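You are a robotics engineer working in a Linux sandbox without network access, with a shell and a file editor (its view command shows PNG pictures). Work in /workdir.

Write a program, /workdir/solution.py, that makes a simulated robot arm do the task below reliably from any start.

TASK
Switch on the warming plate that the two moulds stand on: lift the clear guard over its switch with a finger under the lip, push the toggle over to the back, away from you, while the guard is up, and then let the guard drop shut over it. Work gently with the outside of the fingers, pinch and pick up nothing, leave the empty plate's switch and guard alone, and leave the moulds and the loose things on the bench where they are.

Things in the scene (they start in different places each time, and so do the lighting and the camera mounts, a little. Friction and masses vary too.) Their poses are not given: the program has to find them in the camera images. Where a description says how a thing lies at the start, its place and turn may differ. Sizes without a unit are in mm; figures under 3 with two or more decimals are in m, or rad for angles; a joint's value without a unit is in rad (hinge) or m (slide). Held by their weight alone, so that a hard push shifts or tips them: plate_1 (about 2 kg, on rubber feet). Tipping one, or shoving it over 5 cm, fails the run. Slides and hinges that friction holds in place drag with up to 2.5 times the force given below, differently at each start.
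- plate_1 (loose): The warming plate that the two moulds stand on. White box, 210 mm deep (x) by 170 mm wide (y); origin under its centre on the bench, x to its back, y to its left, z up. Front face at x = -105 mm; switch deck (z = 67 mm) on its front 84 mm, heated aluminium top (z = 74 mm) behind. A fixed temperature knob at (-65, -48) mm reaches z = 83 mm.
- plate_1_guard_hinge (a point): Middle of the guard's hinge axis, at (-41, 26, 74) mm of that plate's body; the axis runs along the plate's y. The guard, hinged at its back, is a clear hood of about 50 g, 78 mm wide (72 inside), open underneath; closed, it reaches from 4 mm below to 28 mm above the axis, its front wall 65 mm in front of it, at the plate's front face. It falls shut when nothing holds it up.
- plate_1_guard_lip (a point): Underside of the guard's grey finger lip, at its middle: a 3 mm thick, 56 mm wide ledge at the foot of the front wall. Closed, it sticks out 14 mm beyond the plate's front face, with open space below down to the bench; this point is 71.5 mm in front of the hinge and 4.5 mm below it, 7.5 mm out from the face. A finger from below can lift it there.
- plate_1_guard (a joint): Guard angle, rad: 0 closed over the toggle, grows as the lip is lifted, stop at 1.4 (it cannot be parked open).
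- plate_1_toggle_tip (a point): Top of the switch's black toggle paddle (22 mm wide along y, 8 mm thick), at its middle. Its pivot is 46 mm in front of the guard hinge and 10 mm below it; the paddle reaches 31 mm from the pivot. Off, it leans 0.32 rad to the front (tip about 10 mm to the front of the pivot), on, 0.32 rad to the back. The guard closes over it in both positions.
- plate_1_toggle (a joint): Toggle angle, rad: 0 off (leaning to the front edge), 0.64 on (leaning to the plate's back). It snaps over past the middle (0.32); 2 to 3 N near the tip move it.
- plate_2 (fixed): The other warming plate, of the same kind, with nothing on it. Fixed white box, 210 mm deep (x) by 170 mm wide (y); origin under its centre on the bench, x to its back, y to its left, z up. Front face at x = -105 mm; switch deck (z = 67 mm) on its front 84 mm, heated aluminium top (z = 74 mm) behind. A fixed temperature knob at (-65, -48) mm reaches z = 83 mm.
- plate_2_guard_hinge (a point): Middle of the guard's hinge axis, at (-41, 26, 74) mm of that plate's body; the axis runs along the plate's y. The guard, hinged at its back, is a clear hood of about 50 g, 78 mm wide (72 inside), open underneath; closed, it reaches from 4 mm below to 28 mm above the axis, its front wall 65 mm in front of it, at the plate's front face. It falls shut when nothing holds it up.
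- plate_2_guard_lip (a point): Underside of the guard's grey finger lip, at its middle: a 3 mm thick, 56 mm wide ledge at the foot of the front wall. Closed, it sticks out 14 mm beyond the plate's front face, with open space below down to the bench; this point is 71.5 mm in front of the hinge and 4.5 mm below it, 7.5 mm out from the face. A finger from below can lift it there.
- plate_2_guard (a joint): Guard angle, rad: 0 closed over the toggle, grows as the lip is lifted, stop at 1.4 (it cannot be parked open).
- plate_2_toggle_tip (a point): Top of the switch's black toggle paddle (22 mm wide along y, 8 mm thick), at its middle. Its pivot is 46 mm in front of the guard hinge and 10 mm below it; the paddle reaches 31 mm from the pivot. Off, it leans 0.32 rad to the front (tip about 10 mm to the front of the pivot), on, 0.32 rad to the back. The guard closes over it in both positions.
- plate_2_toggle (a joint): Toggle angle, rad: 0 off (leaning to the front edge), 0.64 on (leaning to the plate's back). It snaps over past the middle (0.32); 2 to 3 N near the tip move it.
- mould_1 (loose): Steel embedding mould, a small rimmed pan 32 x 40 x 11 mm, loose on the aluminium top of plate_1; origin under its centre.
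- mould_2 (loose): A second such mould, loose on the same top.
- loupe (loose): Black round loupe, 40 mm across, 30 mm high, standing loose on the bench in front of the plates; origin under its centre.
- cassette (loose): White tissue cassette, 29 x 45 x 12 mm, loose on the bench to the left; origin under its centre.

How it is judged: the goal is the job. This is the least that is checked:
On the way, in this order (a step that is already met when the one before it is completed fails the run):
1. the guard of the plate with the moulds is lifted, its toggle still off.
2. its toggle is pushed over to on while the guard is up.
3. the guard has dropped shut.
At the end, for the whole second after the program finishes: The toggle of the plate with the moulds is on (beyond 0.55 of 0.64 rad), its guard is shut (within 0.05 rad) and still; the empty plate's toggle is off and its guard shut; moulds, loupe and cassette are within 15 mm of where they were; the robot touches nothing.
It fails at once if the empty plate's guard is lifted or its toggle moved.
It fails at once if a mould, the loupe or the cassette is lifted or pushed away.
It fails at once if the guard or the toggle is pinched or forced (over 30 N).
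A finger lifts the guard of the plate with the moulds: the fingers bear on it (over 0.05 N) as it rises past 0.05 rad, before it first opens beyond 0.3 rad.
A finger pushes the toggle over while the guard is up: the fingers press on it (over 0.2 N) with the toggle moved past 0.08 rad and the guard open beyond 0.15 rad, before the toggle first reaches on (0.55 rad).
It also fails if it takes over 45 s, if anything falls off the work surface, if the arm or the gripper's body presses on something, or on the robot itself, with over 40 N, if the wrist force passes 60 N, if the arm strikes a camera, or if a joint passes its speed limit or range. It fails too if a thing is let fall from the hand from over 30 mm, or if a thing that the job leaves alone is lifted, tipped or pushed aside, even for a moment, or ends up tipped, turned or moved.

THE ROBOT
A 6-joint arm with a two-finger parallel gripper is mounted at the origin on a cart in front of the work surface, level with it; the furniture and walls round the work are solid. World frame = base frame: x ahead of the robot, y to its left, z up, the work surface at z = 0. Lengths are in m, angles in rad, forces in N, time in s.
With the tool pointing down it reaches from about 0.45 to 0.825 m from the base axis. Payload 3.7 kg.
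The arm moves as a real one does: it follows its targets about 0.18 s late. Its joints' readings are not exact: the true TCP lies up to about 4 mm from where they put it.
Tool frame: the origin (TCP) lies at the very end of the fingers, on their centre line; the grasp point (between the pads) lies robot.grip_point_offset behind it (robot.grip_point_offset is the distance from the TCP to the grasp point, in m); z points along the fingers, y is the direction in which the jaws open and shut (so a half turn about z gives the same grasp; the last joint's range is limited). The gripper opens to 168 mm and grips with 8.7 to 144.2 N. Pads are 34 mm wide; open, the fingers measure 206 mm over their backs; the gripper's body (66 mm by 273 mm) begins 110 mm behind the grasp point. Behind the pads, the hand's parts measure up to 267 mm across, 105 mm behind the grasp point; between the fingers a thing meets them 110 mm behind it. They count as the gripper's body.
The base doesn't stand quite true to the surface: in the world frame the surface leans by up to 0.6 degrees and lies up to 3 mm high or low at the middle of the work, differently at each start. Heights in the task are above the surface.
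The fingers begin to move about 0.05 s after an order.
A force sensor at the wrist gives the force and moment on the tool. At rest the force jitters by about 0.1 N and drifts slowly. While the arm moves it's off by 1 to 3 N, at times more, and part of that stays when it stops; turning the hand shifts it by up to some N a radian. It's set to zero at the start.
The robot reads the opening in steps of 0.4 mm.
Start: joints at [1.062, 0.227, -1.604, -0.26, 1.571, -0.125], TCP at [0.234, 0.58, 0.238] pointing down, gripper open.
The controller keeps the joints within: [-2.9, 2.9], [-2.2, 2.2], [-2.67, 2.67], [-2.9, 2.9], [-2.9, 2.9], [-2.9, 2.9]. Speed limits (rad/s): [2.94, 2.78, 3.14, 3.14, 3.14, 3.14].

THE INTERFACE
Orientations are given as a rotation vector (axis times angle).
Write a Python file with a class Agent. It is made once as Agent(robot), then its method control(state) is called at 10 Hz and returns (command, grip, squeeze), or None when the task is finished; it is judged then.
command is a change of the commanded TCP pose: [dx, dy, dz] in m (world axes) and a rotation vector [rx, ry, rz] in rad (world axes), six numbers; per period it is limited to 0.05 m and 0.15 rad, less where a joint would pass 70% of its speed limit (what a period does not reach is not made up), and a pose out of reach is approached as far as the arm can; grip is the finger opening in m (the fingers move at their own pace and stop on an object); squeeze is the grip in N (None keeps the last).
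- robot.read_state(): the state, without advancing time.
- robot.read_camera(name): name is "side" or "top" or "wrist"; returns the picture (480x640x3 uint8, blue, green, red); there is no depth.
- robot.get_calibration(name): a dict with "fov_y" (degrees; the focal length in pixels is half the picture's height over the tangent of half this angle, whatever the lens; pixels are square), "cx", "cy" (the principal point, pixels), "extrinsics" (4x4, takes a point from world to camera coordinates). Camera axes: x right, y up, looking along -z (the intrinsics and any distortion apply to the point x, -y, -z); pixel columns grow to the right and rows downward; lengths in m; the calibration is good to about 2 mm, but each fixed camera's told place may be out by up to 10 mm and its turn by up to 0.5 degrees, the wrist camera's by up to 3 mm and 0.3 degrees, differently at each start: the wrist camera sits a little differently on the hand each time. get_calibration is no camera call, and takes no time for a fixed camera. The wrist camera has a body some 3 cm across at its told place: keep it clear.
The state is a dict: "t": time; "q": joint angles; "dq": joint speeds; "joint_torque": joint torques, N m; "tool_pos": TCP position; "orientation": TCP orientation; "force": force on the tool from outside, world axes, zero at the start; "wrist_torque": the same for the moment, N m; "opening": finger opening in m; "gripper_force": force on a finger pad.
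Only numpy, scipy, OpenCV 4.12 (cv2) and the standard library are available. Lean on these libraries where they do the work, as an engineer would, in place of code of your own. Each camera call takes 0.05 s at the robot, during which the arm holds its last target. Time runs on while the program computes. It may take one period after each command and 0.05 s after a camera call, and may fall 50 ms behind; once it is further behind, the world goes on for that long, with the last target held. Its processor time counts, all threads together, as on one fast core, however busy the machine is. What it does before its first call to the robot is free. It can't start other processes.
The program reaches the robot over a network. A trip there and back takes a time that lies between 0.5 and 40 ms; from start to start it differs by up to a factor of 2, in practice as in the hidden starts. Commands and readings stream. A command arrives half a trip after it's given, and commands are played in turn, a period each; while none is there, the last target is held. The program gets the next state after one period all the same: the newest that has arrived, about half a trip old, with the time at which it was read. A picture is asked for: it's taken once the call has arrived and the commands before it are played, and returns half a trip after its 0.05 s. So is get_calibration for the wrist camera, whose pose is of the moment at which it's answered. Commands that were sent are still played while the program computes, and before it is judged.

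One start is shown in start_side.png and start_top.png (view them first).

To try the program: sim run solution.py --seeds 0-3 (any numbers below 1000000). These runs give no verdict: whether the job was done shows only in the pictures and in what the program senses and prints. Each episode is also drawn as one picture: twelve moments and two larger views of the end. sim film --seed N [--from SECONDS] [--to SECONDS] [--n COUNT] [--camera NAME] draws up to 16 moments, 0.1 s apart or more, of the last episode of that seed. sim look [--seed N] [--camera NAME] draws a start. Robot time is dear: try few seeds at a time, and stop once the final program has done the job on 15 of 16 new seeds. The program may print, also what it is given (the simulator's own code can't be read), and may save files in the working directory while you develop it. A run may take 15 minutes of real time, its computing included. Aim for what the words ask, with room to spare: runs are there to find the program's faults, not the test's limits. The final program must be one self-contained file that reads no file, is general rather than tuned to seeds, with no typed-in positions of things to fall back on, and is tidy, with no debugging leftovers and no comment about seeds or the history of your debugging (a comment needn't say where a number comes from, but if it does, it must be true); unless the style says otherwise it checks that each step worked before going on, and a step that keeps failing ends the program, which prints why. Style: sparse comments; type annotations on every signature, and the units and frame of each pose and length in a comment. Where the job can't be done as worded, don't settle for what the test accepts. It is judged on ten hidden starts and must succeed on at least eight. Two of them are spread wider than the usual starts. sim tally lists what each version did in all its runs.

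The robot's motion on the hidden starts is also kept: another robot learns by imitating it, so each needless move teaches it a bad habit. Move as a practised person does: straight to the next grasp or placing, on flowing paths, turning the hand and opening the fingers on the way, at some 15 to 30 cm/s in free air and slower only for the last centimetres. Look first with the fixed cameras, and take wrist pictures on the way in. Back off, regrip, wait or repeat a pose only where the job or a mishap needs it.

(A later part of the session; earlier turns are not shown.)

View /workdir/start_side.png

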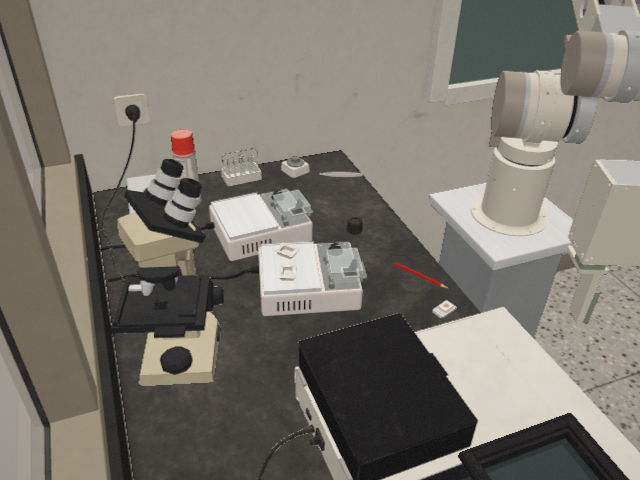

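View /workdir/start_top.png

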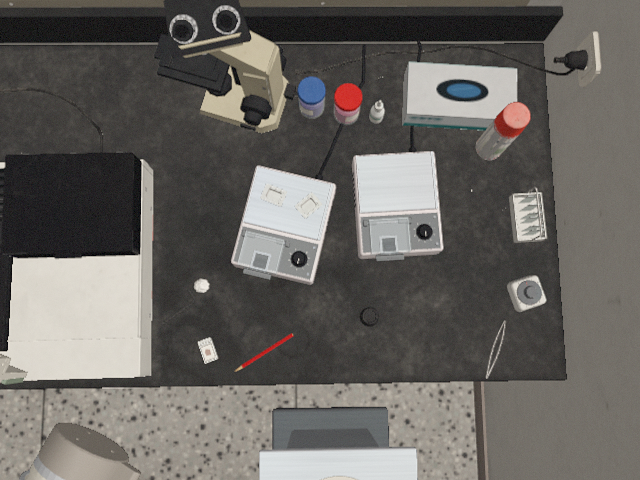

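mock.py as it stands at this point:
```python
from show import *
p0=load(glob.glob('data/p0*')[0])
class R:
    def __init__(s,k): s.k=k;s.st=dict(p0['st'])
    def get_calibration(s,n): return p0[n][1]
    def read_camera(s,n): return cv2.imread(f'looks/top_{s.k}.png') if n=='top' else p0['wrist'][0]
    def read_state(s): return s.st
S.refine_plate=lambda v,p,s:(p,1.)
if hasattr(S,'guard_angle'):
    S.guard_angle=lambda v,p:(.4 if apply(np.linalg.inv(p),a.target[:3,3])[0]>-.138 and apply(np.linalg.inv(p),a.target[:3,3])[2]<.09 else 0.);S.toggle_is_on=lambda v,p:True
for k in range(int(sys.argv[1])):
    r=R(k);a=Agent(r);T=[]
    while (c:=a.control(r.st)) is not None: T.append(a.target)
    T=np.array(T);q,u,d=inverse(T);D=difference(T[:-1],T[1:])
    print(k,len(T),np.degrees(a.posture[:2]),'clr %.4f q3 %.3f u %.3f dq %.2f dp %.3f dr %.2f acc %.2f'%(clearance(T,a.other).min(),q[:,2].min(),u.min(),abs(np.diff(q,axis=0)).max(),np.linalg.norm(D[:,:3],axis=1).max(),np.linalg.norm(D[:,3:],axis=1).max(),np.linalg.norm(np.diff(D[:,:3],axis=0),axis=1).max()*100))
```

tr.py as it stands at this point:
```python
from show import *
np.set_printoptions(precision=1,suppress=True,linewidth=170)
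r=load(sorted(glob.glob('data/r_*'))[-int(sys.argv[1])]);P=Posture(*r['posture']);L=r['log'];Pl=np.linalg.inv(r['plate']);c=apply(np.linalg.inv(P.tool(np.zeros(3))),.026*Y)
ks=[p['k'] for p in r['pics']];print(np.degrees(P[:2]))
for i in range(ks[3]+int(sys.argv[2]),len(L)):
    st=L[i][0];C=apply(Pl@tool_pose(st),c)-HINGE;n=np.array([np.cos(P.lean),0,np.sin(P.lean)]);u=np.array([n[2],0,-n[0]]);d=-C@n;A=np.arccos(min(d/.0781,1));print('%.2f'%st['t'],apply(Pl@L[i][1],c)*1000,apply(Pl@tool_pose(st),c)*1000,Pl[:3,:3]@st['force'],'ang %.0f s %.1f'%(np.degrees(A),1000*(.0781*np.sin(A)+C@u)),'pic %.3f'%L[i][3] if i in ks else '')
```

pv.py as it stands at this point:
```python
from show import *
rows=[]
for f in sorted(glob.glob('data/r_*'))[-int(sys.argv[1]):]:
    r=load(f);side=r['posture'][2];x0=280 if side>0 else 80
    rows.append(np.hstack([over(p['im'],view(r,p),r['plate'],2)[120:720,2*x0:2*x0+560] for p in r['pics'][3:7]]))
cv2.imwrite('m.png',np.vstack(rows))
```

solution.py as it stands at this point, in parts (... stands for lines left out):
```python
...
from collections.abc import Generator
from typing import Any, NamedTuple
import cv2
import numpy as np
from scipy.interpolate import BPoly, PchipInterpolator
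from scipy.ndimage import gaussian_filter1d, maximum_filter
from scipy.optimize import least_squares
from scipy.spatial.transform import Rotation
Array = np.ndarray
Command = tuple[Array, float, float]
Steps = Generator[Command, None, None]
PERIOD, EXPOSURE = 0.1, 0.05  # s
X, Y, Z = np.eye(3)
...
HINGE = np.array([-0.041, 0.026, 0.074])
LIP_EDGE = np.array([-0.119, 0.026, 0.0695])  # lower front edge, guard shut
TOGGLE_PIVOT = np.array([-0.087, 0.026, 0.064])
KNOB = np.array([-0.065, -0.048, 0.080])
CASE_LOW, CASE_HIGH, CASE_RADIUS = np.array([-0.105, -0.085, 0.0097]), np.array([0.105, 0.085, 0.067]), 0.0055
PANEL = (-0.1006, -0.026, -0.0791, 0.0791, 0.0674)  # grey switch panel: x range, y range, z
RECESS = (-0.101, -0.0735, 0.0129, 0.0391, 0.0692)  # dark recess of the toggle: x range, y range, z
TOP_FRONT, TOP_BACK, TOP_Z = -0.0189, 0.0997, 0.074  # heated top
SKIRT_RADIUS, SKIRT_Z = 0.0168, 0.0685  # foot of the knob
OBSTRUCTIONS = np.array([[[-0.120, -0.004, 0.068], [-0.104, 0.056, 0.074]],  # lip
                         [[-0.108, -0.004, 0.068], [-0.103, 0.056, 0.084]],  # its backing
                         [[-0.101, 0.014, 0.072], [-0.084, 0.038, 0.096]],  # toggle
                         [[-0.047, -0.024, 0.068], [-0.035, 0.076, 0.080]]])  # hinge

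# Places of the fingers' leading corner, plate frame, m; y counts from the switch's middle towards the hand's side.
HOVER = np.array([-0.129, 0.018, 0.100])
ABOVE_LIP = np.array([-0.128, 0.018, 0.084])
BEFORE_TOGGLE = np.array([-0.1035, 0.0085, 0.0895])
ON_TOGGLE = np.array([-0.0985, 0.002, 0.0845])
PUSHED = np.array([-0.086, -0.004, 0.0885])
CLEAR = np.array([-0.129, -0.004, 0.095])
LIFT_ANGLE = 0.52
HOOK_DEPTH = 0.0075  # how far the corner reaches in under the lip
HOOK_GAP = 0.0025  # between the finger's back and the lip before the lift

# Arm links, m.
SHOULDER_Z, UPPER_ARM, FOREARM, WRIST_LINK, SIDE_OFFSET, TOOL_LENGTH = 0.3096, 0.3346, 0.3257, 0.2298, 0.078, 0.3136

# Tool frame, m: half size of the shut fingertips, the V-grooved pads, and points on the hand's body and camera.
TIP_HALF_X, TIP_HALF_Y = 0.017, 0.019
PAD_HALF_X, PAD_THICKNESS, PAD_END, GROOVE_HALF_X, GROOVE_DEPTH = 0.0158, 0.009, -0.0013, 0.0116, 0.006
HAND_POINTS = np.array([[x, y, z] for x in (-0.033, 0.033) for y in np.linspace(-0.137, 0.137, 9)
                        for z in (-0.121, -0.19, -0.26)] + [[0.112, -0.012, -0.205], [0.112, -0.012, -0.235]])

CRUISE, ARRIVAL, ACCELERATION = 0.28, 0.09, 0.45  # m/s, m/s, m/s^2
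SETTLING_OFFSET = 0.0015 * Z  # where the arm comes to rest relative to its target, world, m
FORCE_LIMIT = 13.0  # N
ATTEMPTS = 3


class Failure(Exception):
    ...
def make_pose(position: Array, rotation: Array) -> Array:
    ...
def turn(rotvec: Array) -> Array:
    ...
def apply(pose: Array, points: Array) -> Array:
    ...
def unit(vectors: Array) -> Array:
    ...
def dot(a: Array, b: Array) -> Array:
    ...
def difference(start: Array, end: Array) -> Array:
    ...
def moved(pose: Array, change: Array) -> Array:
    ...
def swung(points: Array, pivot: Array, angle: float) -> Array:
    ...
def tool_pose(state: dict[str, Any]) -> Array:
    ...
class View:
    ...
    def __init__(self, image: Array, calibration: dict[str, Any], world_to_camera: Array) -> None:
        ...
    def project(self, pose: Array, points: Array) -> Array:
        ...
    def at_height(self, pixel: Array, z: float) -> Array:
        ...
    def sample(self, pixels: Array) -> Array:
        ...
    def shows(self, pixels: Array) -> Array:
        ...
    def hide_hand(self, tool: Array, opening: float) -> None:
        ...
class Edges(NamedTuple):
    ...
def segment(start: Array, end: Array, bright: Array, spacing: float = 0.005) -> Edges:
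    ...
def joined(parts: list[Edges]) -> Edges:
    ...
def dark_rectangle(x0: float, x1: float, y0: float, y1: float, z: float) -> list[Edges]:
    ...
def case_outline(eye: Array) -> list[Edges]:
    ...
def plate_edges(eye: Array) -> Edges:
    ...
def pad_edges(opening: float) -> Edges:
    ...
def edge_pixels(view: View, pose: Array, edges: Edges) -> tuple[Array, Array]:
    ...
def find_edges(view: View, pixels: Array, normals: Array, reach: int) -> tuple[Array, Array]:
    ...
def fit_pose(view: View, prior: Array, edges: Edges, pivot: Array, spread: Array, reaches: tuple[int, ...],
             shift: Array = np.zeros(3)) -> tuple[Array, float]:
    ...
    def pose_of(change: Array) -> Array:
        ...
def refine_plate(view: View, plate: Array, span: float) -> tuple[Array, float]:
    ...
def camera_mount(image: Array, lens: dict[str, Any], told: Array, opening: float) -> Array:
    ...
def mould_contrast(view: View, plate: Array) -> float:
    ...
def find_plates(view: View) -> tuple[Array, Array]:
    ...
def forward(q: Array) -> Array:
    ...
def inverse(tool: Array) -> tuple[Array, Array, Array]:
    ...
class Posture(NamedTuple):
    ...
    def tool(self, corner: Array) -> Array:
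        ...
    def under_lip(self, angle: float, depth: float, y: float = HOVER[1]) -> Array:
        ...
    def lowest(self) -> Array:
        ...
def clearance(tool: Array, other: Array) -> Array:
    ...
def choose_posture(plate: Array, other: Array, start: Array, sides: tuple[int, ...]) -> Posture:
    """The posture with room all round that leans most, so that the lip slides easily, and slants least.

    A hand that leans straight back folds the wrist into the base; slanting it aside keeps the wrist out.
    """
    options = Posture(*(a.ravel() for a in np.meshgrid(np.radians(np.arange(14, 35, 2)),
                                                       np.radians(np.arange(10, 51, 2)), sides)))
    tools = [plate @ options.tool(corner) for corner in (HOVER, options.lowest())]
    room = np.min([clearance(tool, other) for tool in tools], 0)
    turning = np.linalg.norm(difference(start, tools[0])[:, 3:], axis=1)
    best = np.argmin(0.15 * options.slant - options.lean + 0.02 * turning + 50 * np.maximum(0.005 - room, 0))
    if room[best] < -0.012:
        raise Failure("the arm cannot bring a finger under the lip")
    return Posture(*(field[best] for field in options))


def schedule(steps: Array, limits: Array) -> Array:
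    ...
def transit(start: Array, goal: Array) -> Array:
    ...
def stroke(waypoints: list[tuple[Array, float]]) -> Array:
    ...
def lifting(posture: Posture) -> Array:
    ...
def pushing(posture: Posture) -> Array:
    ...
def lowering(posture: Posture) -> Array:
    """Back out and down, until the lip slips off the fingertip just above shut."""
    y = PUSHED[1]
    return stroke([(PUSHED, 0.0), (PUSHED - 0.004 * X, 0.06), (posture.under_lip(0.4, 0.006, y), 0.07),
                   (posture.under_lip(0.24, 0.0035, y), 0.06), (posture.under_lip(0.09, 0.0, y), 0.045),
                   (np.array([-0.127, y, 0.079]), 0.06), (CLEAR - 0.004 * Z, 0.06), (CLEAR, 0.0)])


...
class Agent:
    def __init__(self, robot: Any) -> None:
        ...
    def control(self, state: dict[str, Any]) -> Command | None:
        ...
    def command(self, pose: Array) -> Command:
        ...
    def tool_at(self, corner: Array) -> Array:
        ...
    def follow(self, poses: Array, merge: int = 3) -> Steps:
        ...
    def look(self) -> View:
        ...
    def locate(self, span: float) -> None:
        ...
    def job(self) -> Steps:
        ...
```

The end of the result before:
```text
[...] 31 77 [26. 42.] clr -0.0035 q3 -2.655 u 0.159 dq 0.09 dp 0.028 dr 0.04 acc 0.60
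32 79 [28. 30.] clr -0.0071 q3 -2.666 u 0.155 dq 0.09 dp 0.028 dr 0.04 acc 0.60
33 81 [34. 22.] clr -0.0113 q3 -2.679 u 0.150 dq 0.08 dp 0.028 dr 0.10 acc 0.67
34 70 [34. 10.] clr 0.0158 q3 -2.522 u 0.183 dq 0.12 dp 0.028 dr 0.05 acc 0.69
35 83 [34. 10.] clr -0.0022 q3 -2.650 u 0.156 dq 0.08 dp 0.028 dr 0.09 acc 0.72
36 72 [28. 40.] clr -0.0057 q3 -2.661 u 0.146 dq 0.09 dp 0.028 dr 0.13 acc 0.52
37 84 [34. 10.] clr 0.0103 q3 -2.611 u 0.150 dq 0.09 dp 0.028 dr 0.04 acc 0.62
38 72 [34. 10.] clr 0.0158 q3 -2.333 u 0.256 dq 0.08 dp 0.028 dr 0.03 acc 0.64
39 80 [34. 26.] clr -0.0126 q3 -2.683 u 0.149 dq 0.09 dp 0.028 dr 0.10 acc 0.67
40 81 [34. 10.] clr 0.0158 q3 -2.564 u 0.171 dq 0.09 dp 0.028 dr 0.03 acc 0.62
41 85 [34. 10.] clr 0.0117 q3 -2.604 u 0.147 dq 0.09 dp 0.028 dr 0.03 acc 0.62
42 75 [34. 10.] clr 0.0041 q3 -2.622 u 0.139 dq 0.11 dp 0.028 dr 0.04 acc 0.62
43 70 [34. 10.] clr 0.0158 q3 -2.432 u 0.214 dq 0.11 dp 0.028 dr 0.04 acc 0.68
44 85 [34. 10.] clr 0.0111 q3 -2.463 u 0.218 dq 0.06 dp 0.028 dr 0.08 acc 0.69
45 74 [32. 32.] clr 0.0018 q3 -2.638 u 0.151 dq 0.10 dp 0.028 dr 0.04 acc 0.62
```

```bash
cd /workdir; python3 - <<'E'
s=open('solution.py').read()
def sub(a,b,new):
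    global s
    i=s.index(a);j=s.index(b,i) if b else len(s);s=s[:i]+new+s[j:]
sub("    y = PUSHED[1]","\n\n# ------",'''    return stroke([(PUSHED, 0.0), (PUSHED + [-0.004, 0.002, 0], 0.06), (posture.under_lip(0.4, 0.006, 0.009), 0.07),
                   (posture.under_lip(0.24, 0.0035, 0.014), 0.06), (posture.under_lip(0.09, 0.0), 0.045),
                   (ABOVE_LIP + [0.001, 0, -0.005], 0.06), (HOVER - 0.004 * Z, 0.06), (HOVER, 0.0)])
''')
s=s.replace("CLEAR = np.array([-0.129, -0.004, 0.095])\n","").replace("(HOVER, options.lowest())]","(HOVER, options.lowest(), BEFORE_TOGGLE)]").replace("y + 0.44","y + 0.45")
s=s.replace("[[0.112, -0.012, -0.205], [0.112, -0.012, -0.235]])","[[0.112, -0.012, -0.205], [0.112, -0.012, -0.235]]\n                       + [[x, y, -0.37] for x in (-0.045, 0.045) for y in (-0.045, 0.045)])").replace("body and camera","body, camera and wrist")
open('solution.py','w').write(s)
E
python3 mock.py 46 | grep -v -e agree -e '^\[' | awk '$6<0.004 || $3!="[34."'; cat solution.py dev_tail.py > dev.py;  sim run dev.py --seeds 3 && python3 tr.py 1 8; sim run dev.py --seeds 8 && python3 tr.py 1 8;  python3 pv.py 2
```

View /workdir/m.png

```text
5 84 [34. 20.] clr 0.0039 q3 -2.631 u 0.164 dq 0.08 dp 0.028 dr 0.10 acc 0.71
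8 70 [28. 38.] clr 0.0060 q3 -2.619 u 0.171 dq 0.11 dp 0.028 dr 0.06 acc 0.60
12 78 [30. 34.] clr -0.0011 q3 -2.647 u 0.155 dq 0.09 dp 0.028 dr 0.13 acc 0.63
13 82 [32. 26.] clr 0.0060 q3 -2.625 u 0.168 dq 0.09 dp 0.028 dr 0.10 acc 0.63
23 80 [32. 30.] clr 0.0062 q3 -2.617 u 0.167 dq 0.09 dp 0.028 dr 0.12 acc 0.63
26 74 [28. 38.] clr 0.0060 q3 -2.621 u 0.164 dq 0.09 dp 0.028 dr 0.13 acc 0.61
28 70 [34. 10.] clr 0.0035 q3 -2.322 u 0.263 dq 0.08 dp 0.028 dr 0.04 acc 0.62
31 79 [26. 42.] clr 0.0049 q3 -2.607 u 0.174 dq 0.09 dp 0.028 dr 0.04 acc 0.60
32 81 [28. 30.] clr 0.0042 q3 -2.630 u 0.167 dq 0.09 dp 0.028 dr 0.04 acc 0.60
36 74 [28. 40.] clr 0.0032 q3 -2.619 u 0.162 dq 0.09 dp 0.028 dr 0.13 acc 0.52
39 82 [34. 26.] clr 0.0030 q3 -2.634 u 0.165 dq 0.09 dp 0.028 dr 0.10 acc 0.67
45 76 [32. 32.] clr 0.0040 q3 -2.627 u 0.160 dq 0.10 dp 0.028 dr 0.04 acc 0.62
seed 3: ran (9.15 s)
  peaks (forces smoothed over 0.04 s; joint_speed as a share of its limit): {'wrist_N': 5.56, 'joint_speed': 0.29}
  printed:
    [34.         10.         57.29577951] [0.5688 0.0917 0.0695]
    agree 0.98 [0.5666 0.0976 0.0646]
    agree 0.96 [0.5666 0.0981 0.0637]
    1799226832326004899.pkl
seed 3 drawn, picture: /workdir/pics/film_16_3.png
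1 run
[34. 10.]
4.06 [-111.5   44.    62.3] [-113.7   43.9   54.5] [ 0.4 -0.8 -0.2] ang 24 s 7.7 
4.16 [-111.5   44.    67.6] [-112.4   43.8   55.8] [ 0.3 -0.4 -1.3] ang 27 s 11.1 
4.26 [-111.5   44.    73.7] [-111.1   44.4   60.2] [ 0.6 -0.1 -0.6] ang 33 s 14.2 
4.36 [-111.3   44.    79.8] [-111.1   44.5   65. ] [-0.5 -1.6 -1. ] ang 36 s 14.3 
4.46 [-110.9   44.    85.8] [-111.1   44.5   70.4] [-0.7 -0.5 -0.4] ang 40 s 13.6 
4.56 [-109.8   44.    90.9] [-111.    44.5   76.3] [-0.5  0.1 -1.1] ang 43 s 12.6 
4.66 [-108.5   44.    95. ] [-110.8   44.5   82.2] [-0.2  0.  -0.5] ang 47 s 11.3 
4.76 [-107.3   44.    98.2] [-110.    44.5   87.8] [-0.7  0.1 -1.1] ang 51 s 10.3 
4.86 [-106.3   44.   100.5] [-109.    44.4   92.5] [-0.3  0.3 -0.8] ang 54 s 9.7 
4.96 [-106.3   42.8   98.5] [-107.9   44.3   96.1] [-0.4 -0.2 -1. ] ang 57 s 9.4 pic 0.008
5.12 [-105.9   41.1   95.9] [-106.5   44.2   99.9] [ 0.6 -0.2 -0.1] ang 59 s 9.0 
5.22 [-105.3   38.9   92.9] [-106.3   43.7   99.8] [-0.5 -0.  -0.8] ang 59 s 9.4 
5.32 [-104.2   36.1   89.6] [-106.    42.5   98. ] [ 0.2 -0.2  0.5] ang 59 s 10.5 
5.42 [-102.6   32.8   86.3] [-105.9   40.4   94.7] [-0.4  0.3 -0.1] ang 57 s 12.2 
5.52 [-100.4   29.8   83.7] [-105.5   37.8   91. ] [-0.8  0.3 -0.9] ang 56 s 14.3 
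5.62 [-97.6  27.4  83.1] [-104.2   34.9   87.9] [-0.4  0.2 -0.6] ang 55 s 17.3 
5.72 [-94.6  25.8  83.9] [-102.2   31.9   85. ] [-1.3  1.   0.4] ang 55 s 20.8 
5.82 [-91.7  24.6  85. ] [-99.9  29.1  83.1] [-0.6  0.1 -0.8] ang 56 s 24.3 
5.92 [-88.9  23.4  86.1] [-97.   27.   83.1] [-2.4  0.1 -1. ] ang 58 s 27.4 
6.02 [-86.7  22.4  86.8] [-94.2  26.4  84.1] [-5.4  3.2  0.6] ang 61 s 29.9 
6.12 [-86.  22.  87.] [-91.3  25.3  85.2] [-2.6  2.2 -0.7] ang 63 s 32.2 
6.22 [-87.9  22.9  87. ] [-88.5  23.5  86.5] [-1.8  0.2 -0.5] ang 65 s 34.1 
6.32 [-92.9  25.5  87.2] [-86.7  22.2  87.3] [ 0.  -0.1 -0.3] ang 67 s 35.3 
6.42 [-98.4  28.6  88.1] [-86.6  22.3  87.6] [ 0.8 -0.4 -0.5] ang 67 s 35.3 pic 0.012
6.58 [-104.1   31.9   89.3] [-91.1  25.   87.6] [-0.1  0.1 -0. ] ang 64 s 31.1 
6.68 [-109.7   35.9   89.4] [-95.   27.   87.7] [-0.3 -0.1 -0.6] ang 62 s 27.1 
6.78 [-112.8   38.6   84.3] [-100.1   29.9   88.5] [ 0.6 -0.2 -1. ] ang 58 s 21.4 
6.88 [-115.5   41.2   79.5] [-105.3   33.7   89.7] [-0.4 -0.3 -0.7] ang 55 s 15.2 
6.98 [-118.    43.7   75.5] [-109.4   37.5   88.7] [0.1 0.2 0.4] ang 52 s 10.8 
7.08 [-122.7   44.    75.6] [-113.   40.   84.] [ 0.6 -0.1  0.1] ang 46 s 7.8 
7.18 [-127.3   44.    78.3] [-116.9   41.6   77.6] [-0.4 -0.2 -1.6] ang 39 s 3.5 
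7.28 [-128.4   44.    84.3] [-120.2   43.1   74.9] [ 0.7 -0.4 -1.3] ang 34 s -1.9 
7.38 [-128.9   44.    90.3] [-124.5   43.5   75.5] [-0.7 -0.4 -2.2] ang 29 s -10.1 
7.48 [-129.    44.    96.2] [-127.2   43.9   79.9] [-0.2  0.  -1.3] ang 29 s -14.9 
7.58 [-129.    44.    98.5] [-127.9   44.3   86.8] [ 0.  -0.6 -0.7] ang 34 s -15.7 
7.68 [-129.    44.    98.5] [-127.9   44.5   93.5] [-0.7 -0.5  0. ] ang 38 s -16.2 
7.78 [-129.    44.    98.5] [-127.9   44.6   98.4] [-0.4 -0.8  0.2] ang 42 s -16.9 pic 0.013
seed 8: ran (9.07 s, 0.11 s of it while the program computed)
  peaks (forces smoothed over 0.04 s; joint_speed as a share of its limit): {'wrist_N': 5.8, 'joint_speed': 0.25}
  printed:
    [28.         40.         57.29577951] [0.4114 0.1489 0.0695]
    agree 0.96 [0.4091 0.1488 0.0649]
    agree 0.86 [0.4084 0.1523 0.0659]
    1799226856767076656.pkl
seed 8 drawn, picture: /workdir/pics/film_17_8.png
1 run
[24. 38.]
3.77 [-111.5   44.    49.7] [-117.6   43.4   48.4] [0.2 0.3 0.3] ang 0 s -7.7 
3.87 [-111.5   44.    53.9] [-114.6   43.6   47.1] [ 1.4  0.  -0.1] ang 0 s -5.4 
3.97 [-111.5   44.    59. ] [-112.6   43.8   48.7] [ 0.9  1.  -0.3] ang 14 s 13.2 
4.07 [-111.5   44.    64.8] [-111.7   44.    52.2] [0.3 1.2 0.1] ang 20 s 17.6 
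4.17 [-111.4   44.    70.9] [-111.1   44.5   57.1] [-1.1 -0.3 -0.1] ang 25 s 19.7 
4.27 [-111.2   44.    77. ] [-110.9   44.7   62.3] [-4.8 -2.4 -0.4] ang 29 s 19.5 
4.37 [-110.7   44.    82.8] [-110.7   44.8   68.2] [-1.8 -0.4 -0.1] ang 32 s 18.7 
4.47 [-109.6   44.    87.7] [-110.5   44.8   74.4] [-0.4 -0.3  0.3] ang 36 s 17.1 
4.57 [-108.3   44.    91.6] [-110.2   44.9   80.4] [0.2 0.5 0.6] ang 39 s 15.2 
4.67 [-107.2   44.    94.7] [-109.4   45.    86. ] [0.6 1.3 1.2] ang 43 s 14.0 
4.77 [-106.3   44.    97. ] [-108.4   44.9   90.2] [0.3 1.  0.2] ang 45 s 13.2 
4.87 [-106.1   42.4   95.4] [-107.6   44.7   93.3] [0.6 0.8 1. ] ang 47 s 12.7 pic 0.011
5.03 [-105.7   40.3   93.3] [-106.2   44.6   97.1] [0.1 0.7 1.1] ang 50 s 12.3 
5.13 [-104.8   37.6   90.8] [-105.5   44.2   97.5] [-1.1  1.2  1.4] ang 51 s 12.9 
5.23 [-103.4   34.4   87.9] [-104.7   42.8   96.4] [0.1 1.  1.2] ang 51 s 14.3 
5.33 [-101.6   31.4   85.1] [-104.6   40.1   93.6] [-0.9  1.   0.3] ang 50 s 16.1 
5.43 [-99.4  28.8  83.2] [-103.9   37.1   90.6] [-0.4  0.6  1.2] ang 50 s 18.7 
5.53 [-96.6  26.8  83.3] [-102.6   34.    87.6] [-1.1  0.8  0. ] ang 49 s 21.9 
5.63 [-93.8  25.5  84.2] [-101.    31.    84.8] [-1.4  1.1  1.5] ang 50 s 25.4 
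5.73 [-91.1  24.4  85.2] [-99.2  28.3  83.2] [-1.1  1.4  0.2] ang 51 s 28.4 
5.83 [-88.5  23.2  86.2] [-96.8  26.4  83.4] [-1.3  1.4  0.8] ang 53 s 31.0 
5.93 [-86.6  22.3  86.8] [-93.6  25.5  84.9] [-2.9  2.8  0.5] ang 56 s 33.4 
6.03 [-86.  22.  87.] [-90.4  24.6  86.6] [-1.3  1.2  0.1] ang 59 s 35.5 
6.13 [-87.7  22.8  87. ] [-87.8  23.5  87.6] [0.2 0.5 0.8] ang 62 s 37.2 
6.23 [-92.4  25.3  87. ] [-86.5  22.6  88. ] [0.6 0.8 0.6] ang 63 s 38.1 
6.33 [-97.8  28.2  86.7] [-86.5  22.6  88. ] [1.4 0.7 0.4] ang 63 s 38.1 pic 0.010
6.50 [-103.3   31.4   86.2] [-90.4  24.9  88.3] [ 1.1 -0.2  1. ] ang 60 s 34.3 
6.60 [-108.7   35.1   85.2] [-94.1  26.9  88.1] [1.  0.2 0.6] ang 57 s 30.9 
6.70 [-112.5   38.3   81.2] [-99.   29.6  87.7] [ 1.   0.5 -0.3] ang 53 s 26.0 
6.80 [-115.6   41.4   77.4] [-104.    33.2   87.3] [-0.   0.6  0.7] ang 48 s 20.3 
6.90 [-119.   44.   75.] [-108.1   37.    85.8] [0.4 0.8 1.6] ang 44 s 15.8 
7.00 [-123.7   44.    75.8] [-112.1   40.1   82.1] [0.8 1.2 1.1] ang 38 s 11.6 
7.10 [-127.6   44.    79.2] [-116.3   42.4   77.9] [0.7 1.9 0.1] ang 31 s 5.6 
7.20 [-128.5   44.    85. ] [-121.1   43.3   75.5] [-0.1  0.9 -0.3] ang 22 s -5.0 
7.30 [-128.9   44.    90.8] [-125.2   43.6   76.9] [ 0.4  0.4 -1.2] ang 14 s -18.0 
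7.40 [-129.    44.    96.4] [-127.    44.1   82.1] [-1.   0.5 -0. ] ang 15 s -21.7 
7.50 [-129.    44.    98.5] [-127.6   44.5   88.4] [0.6 1.3 2.2] ang 20 s -21.2 
7.60 [-129.    44.    98.5] [-128.4   44.2   93.8] [0.2 0.6 1. ] ang 23 s -23.0 
7.70 [-129.    44.    98.5] [-128.3   44.4   98.2] [0.1 0.8 1.1] ang 26 s -22.8 pic 0.012
```

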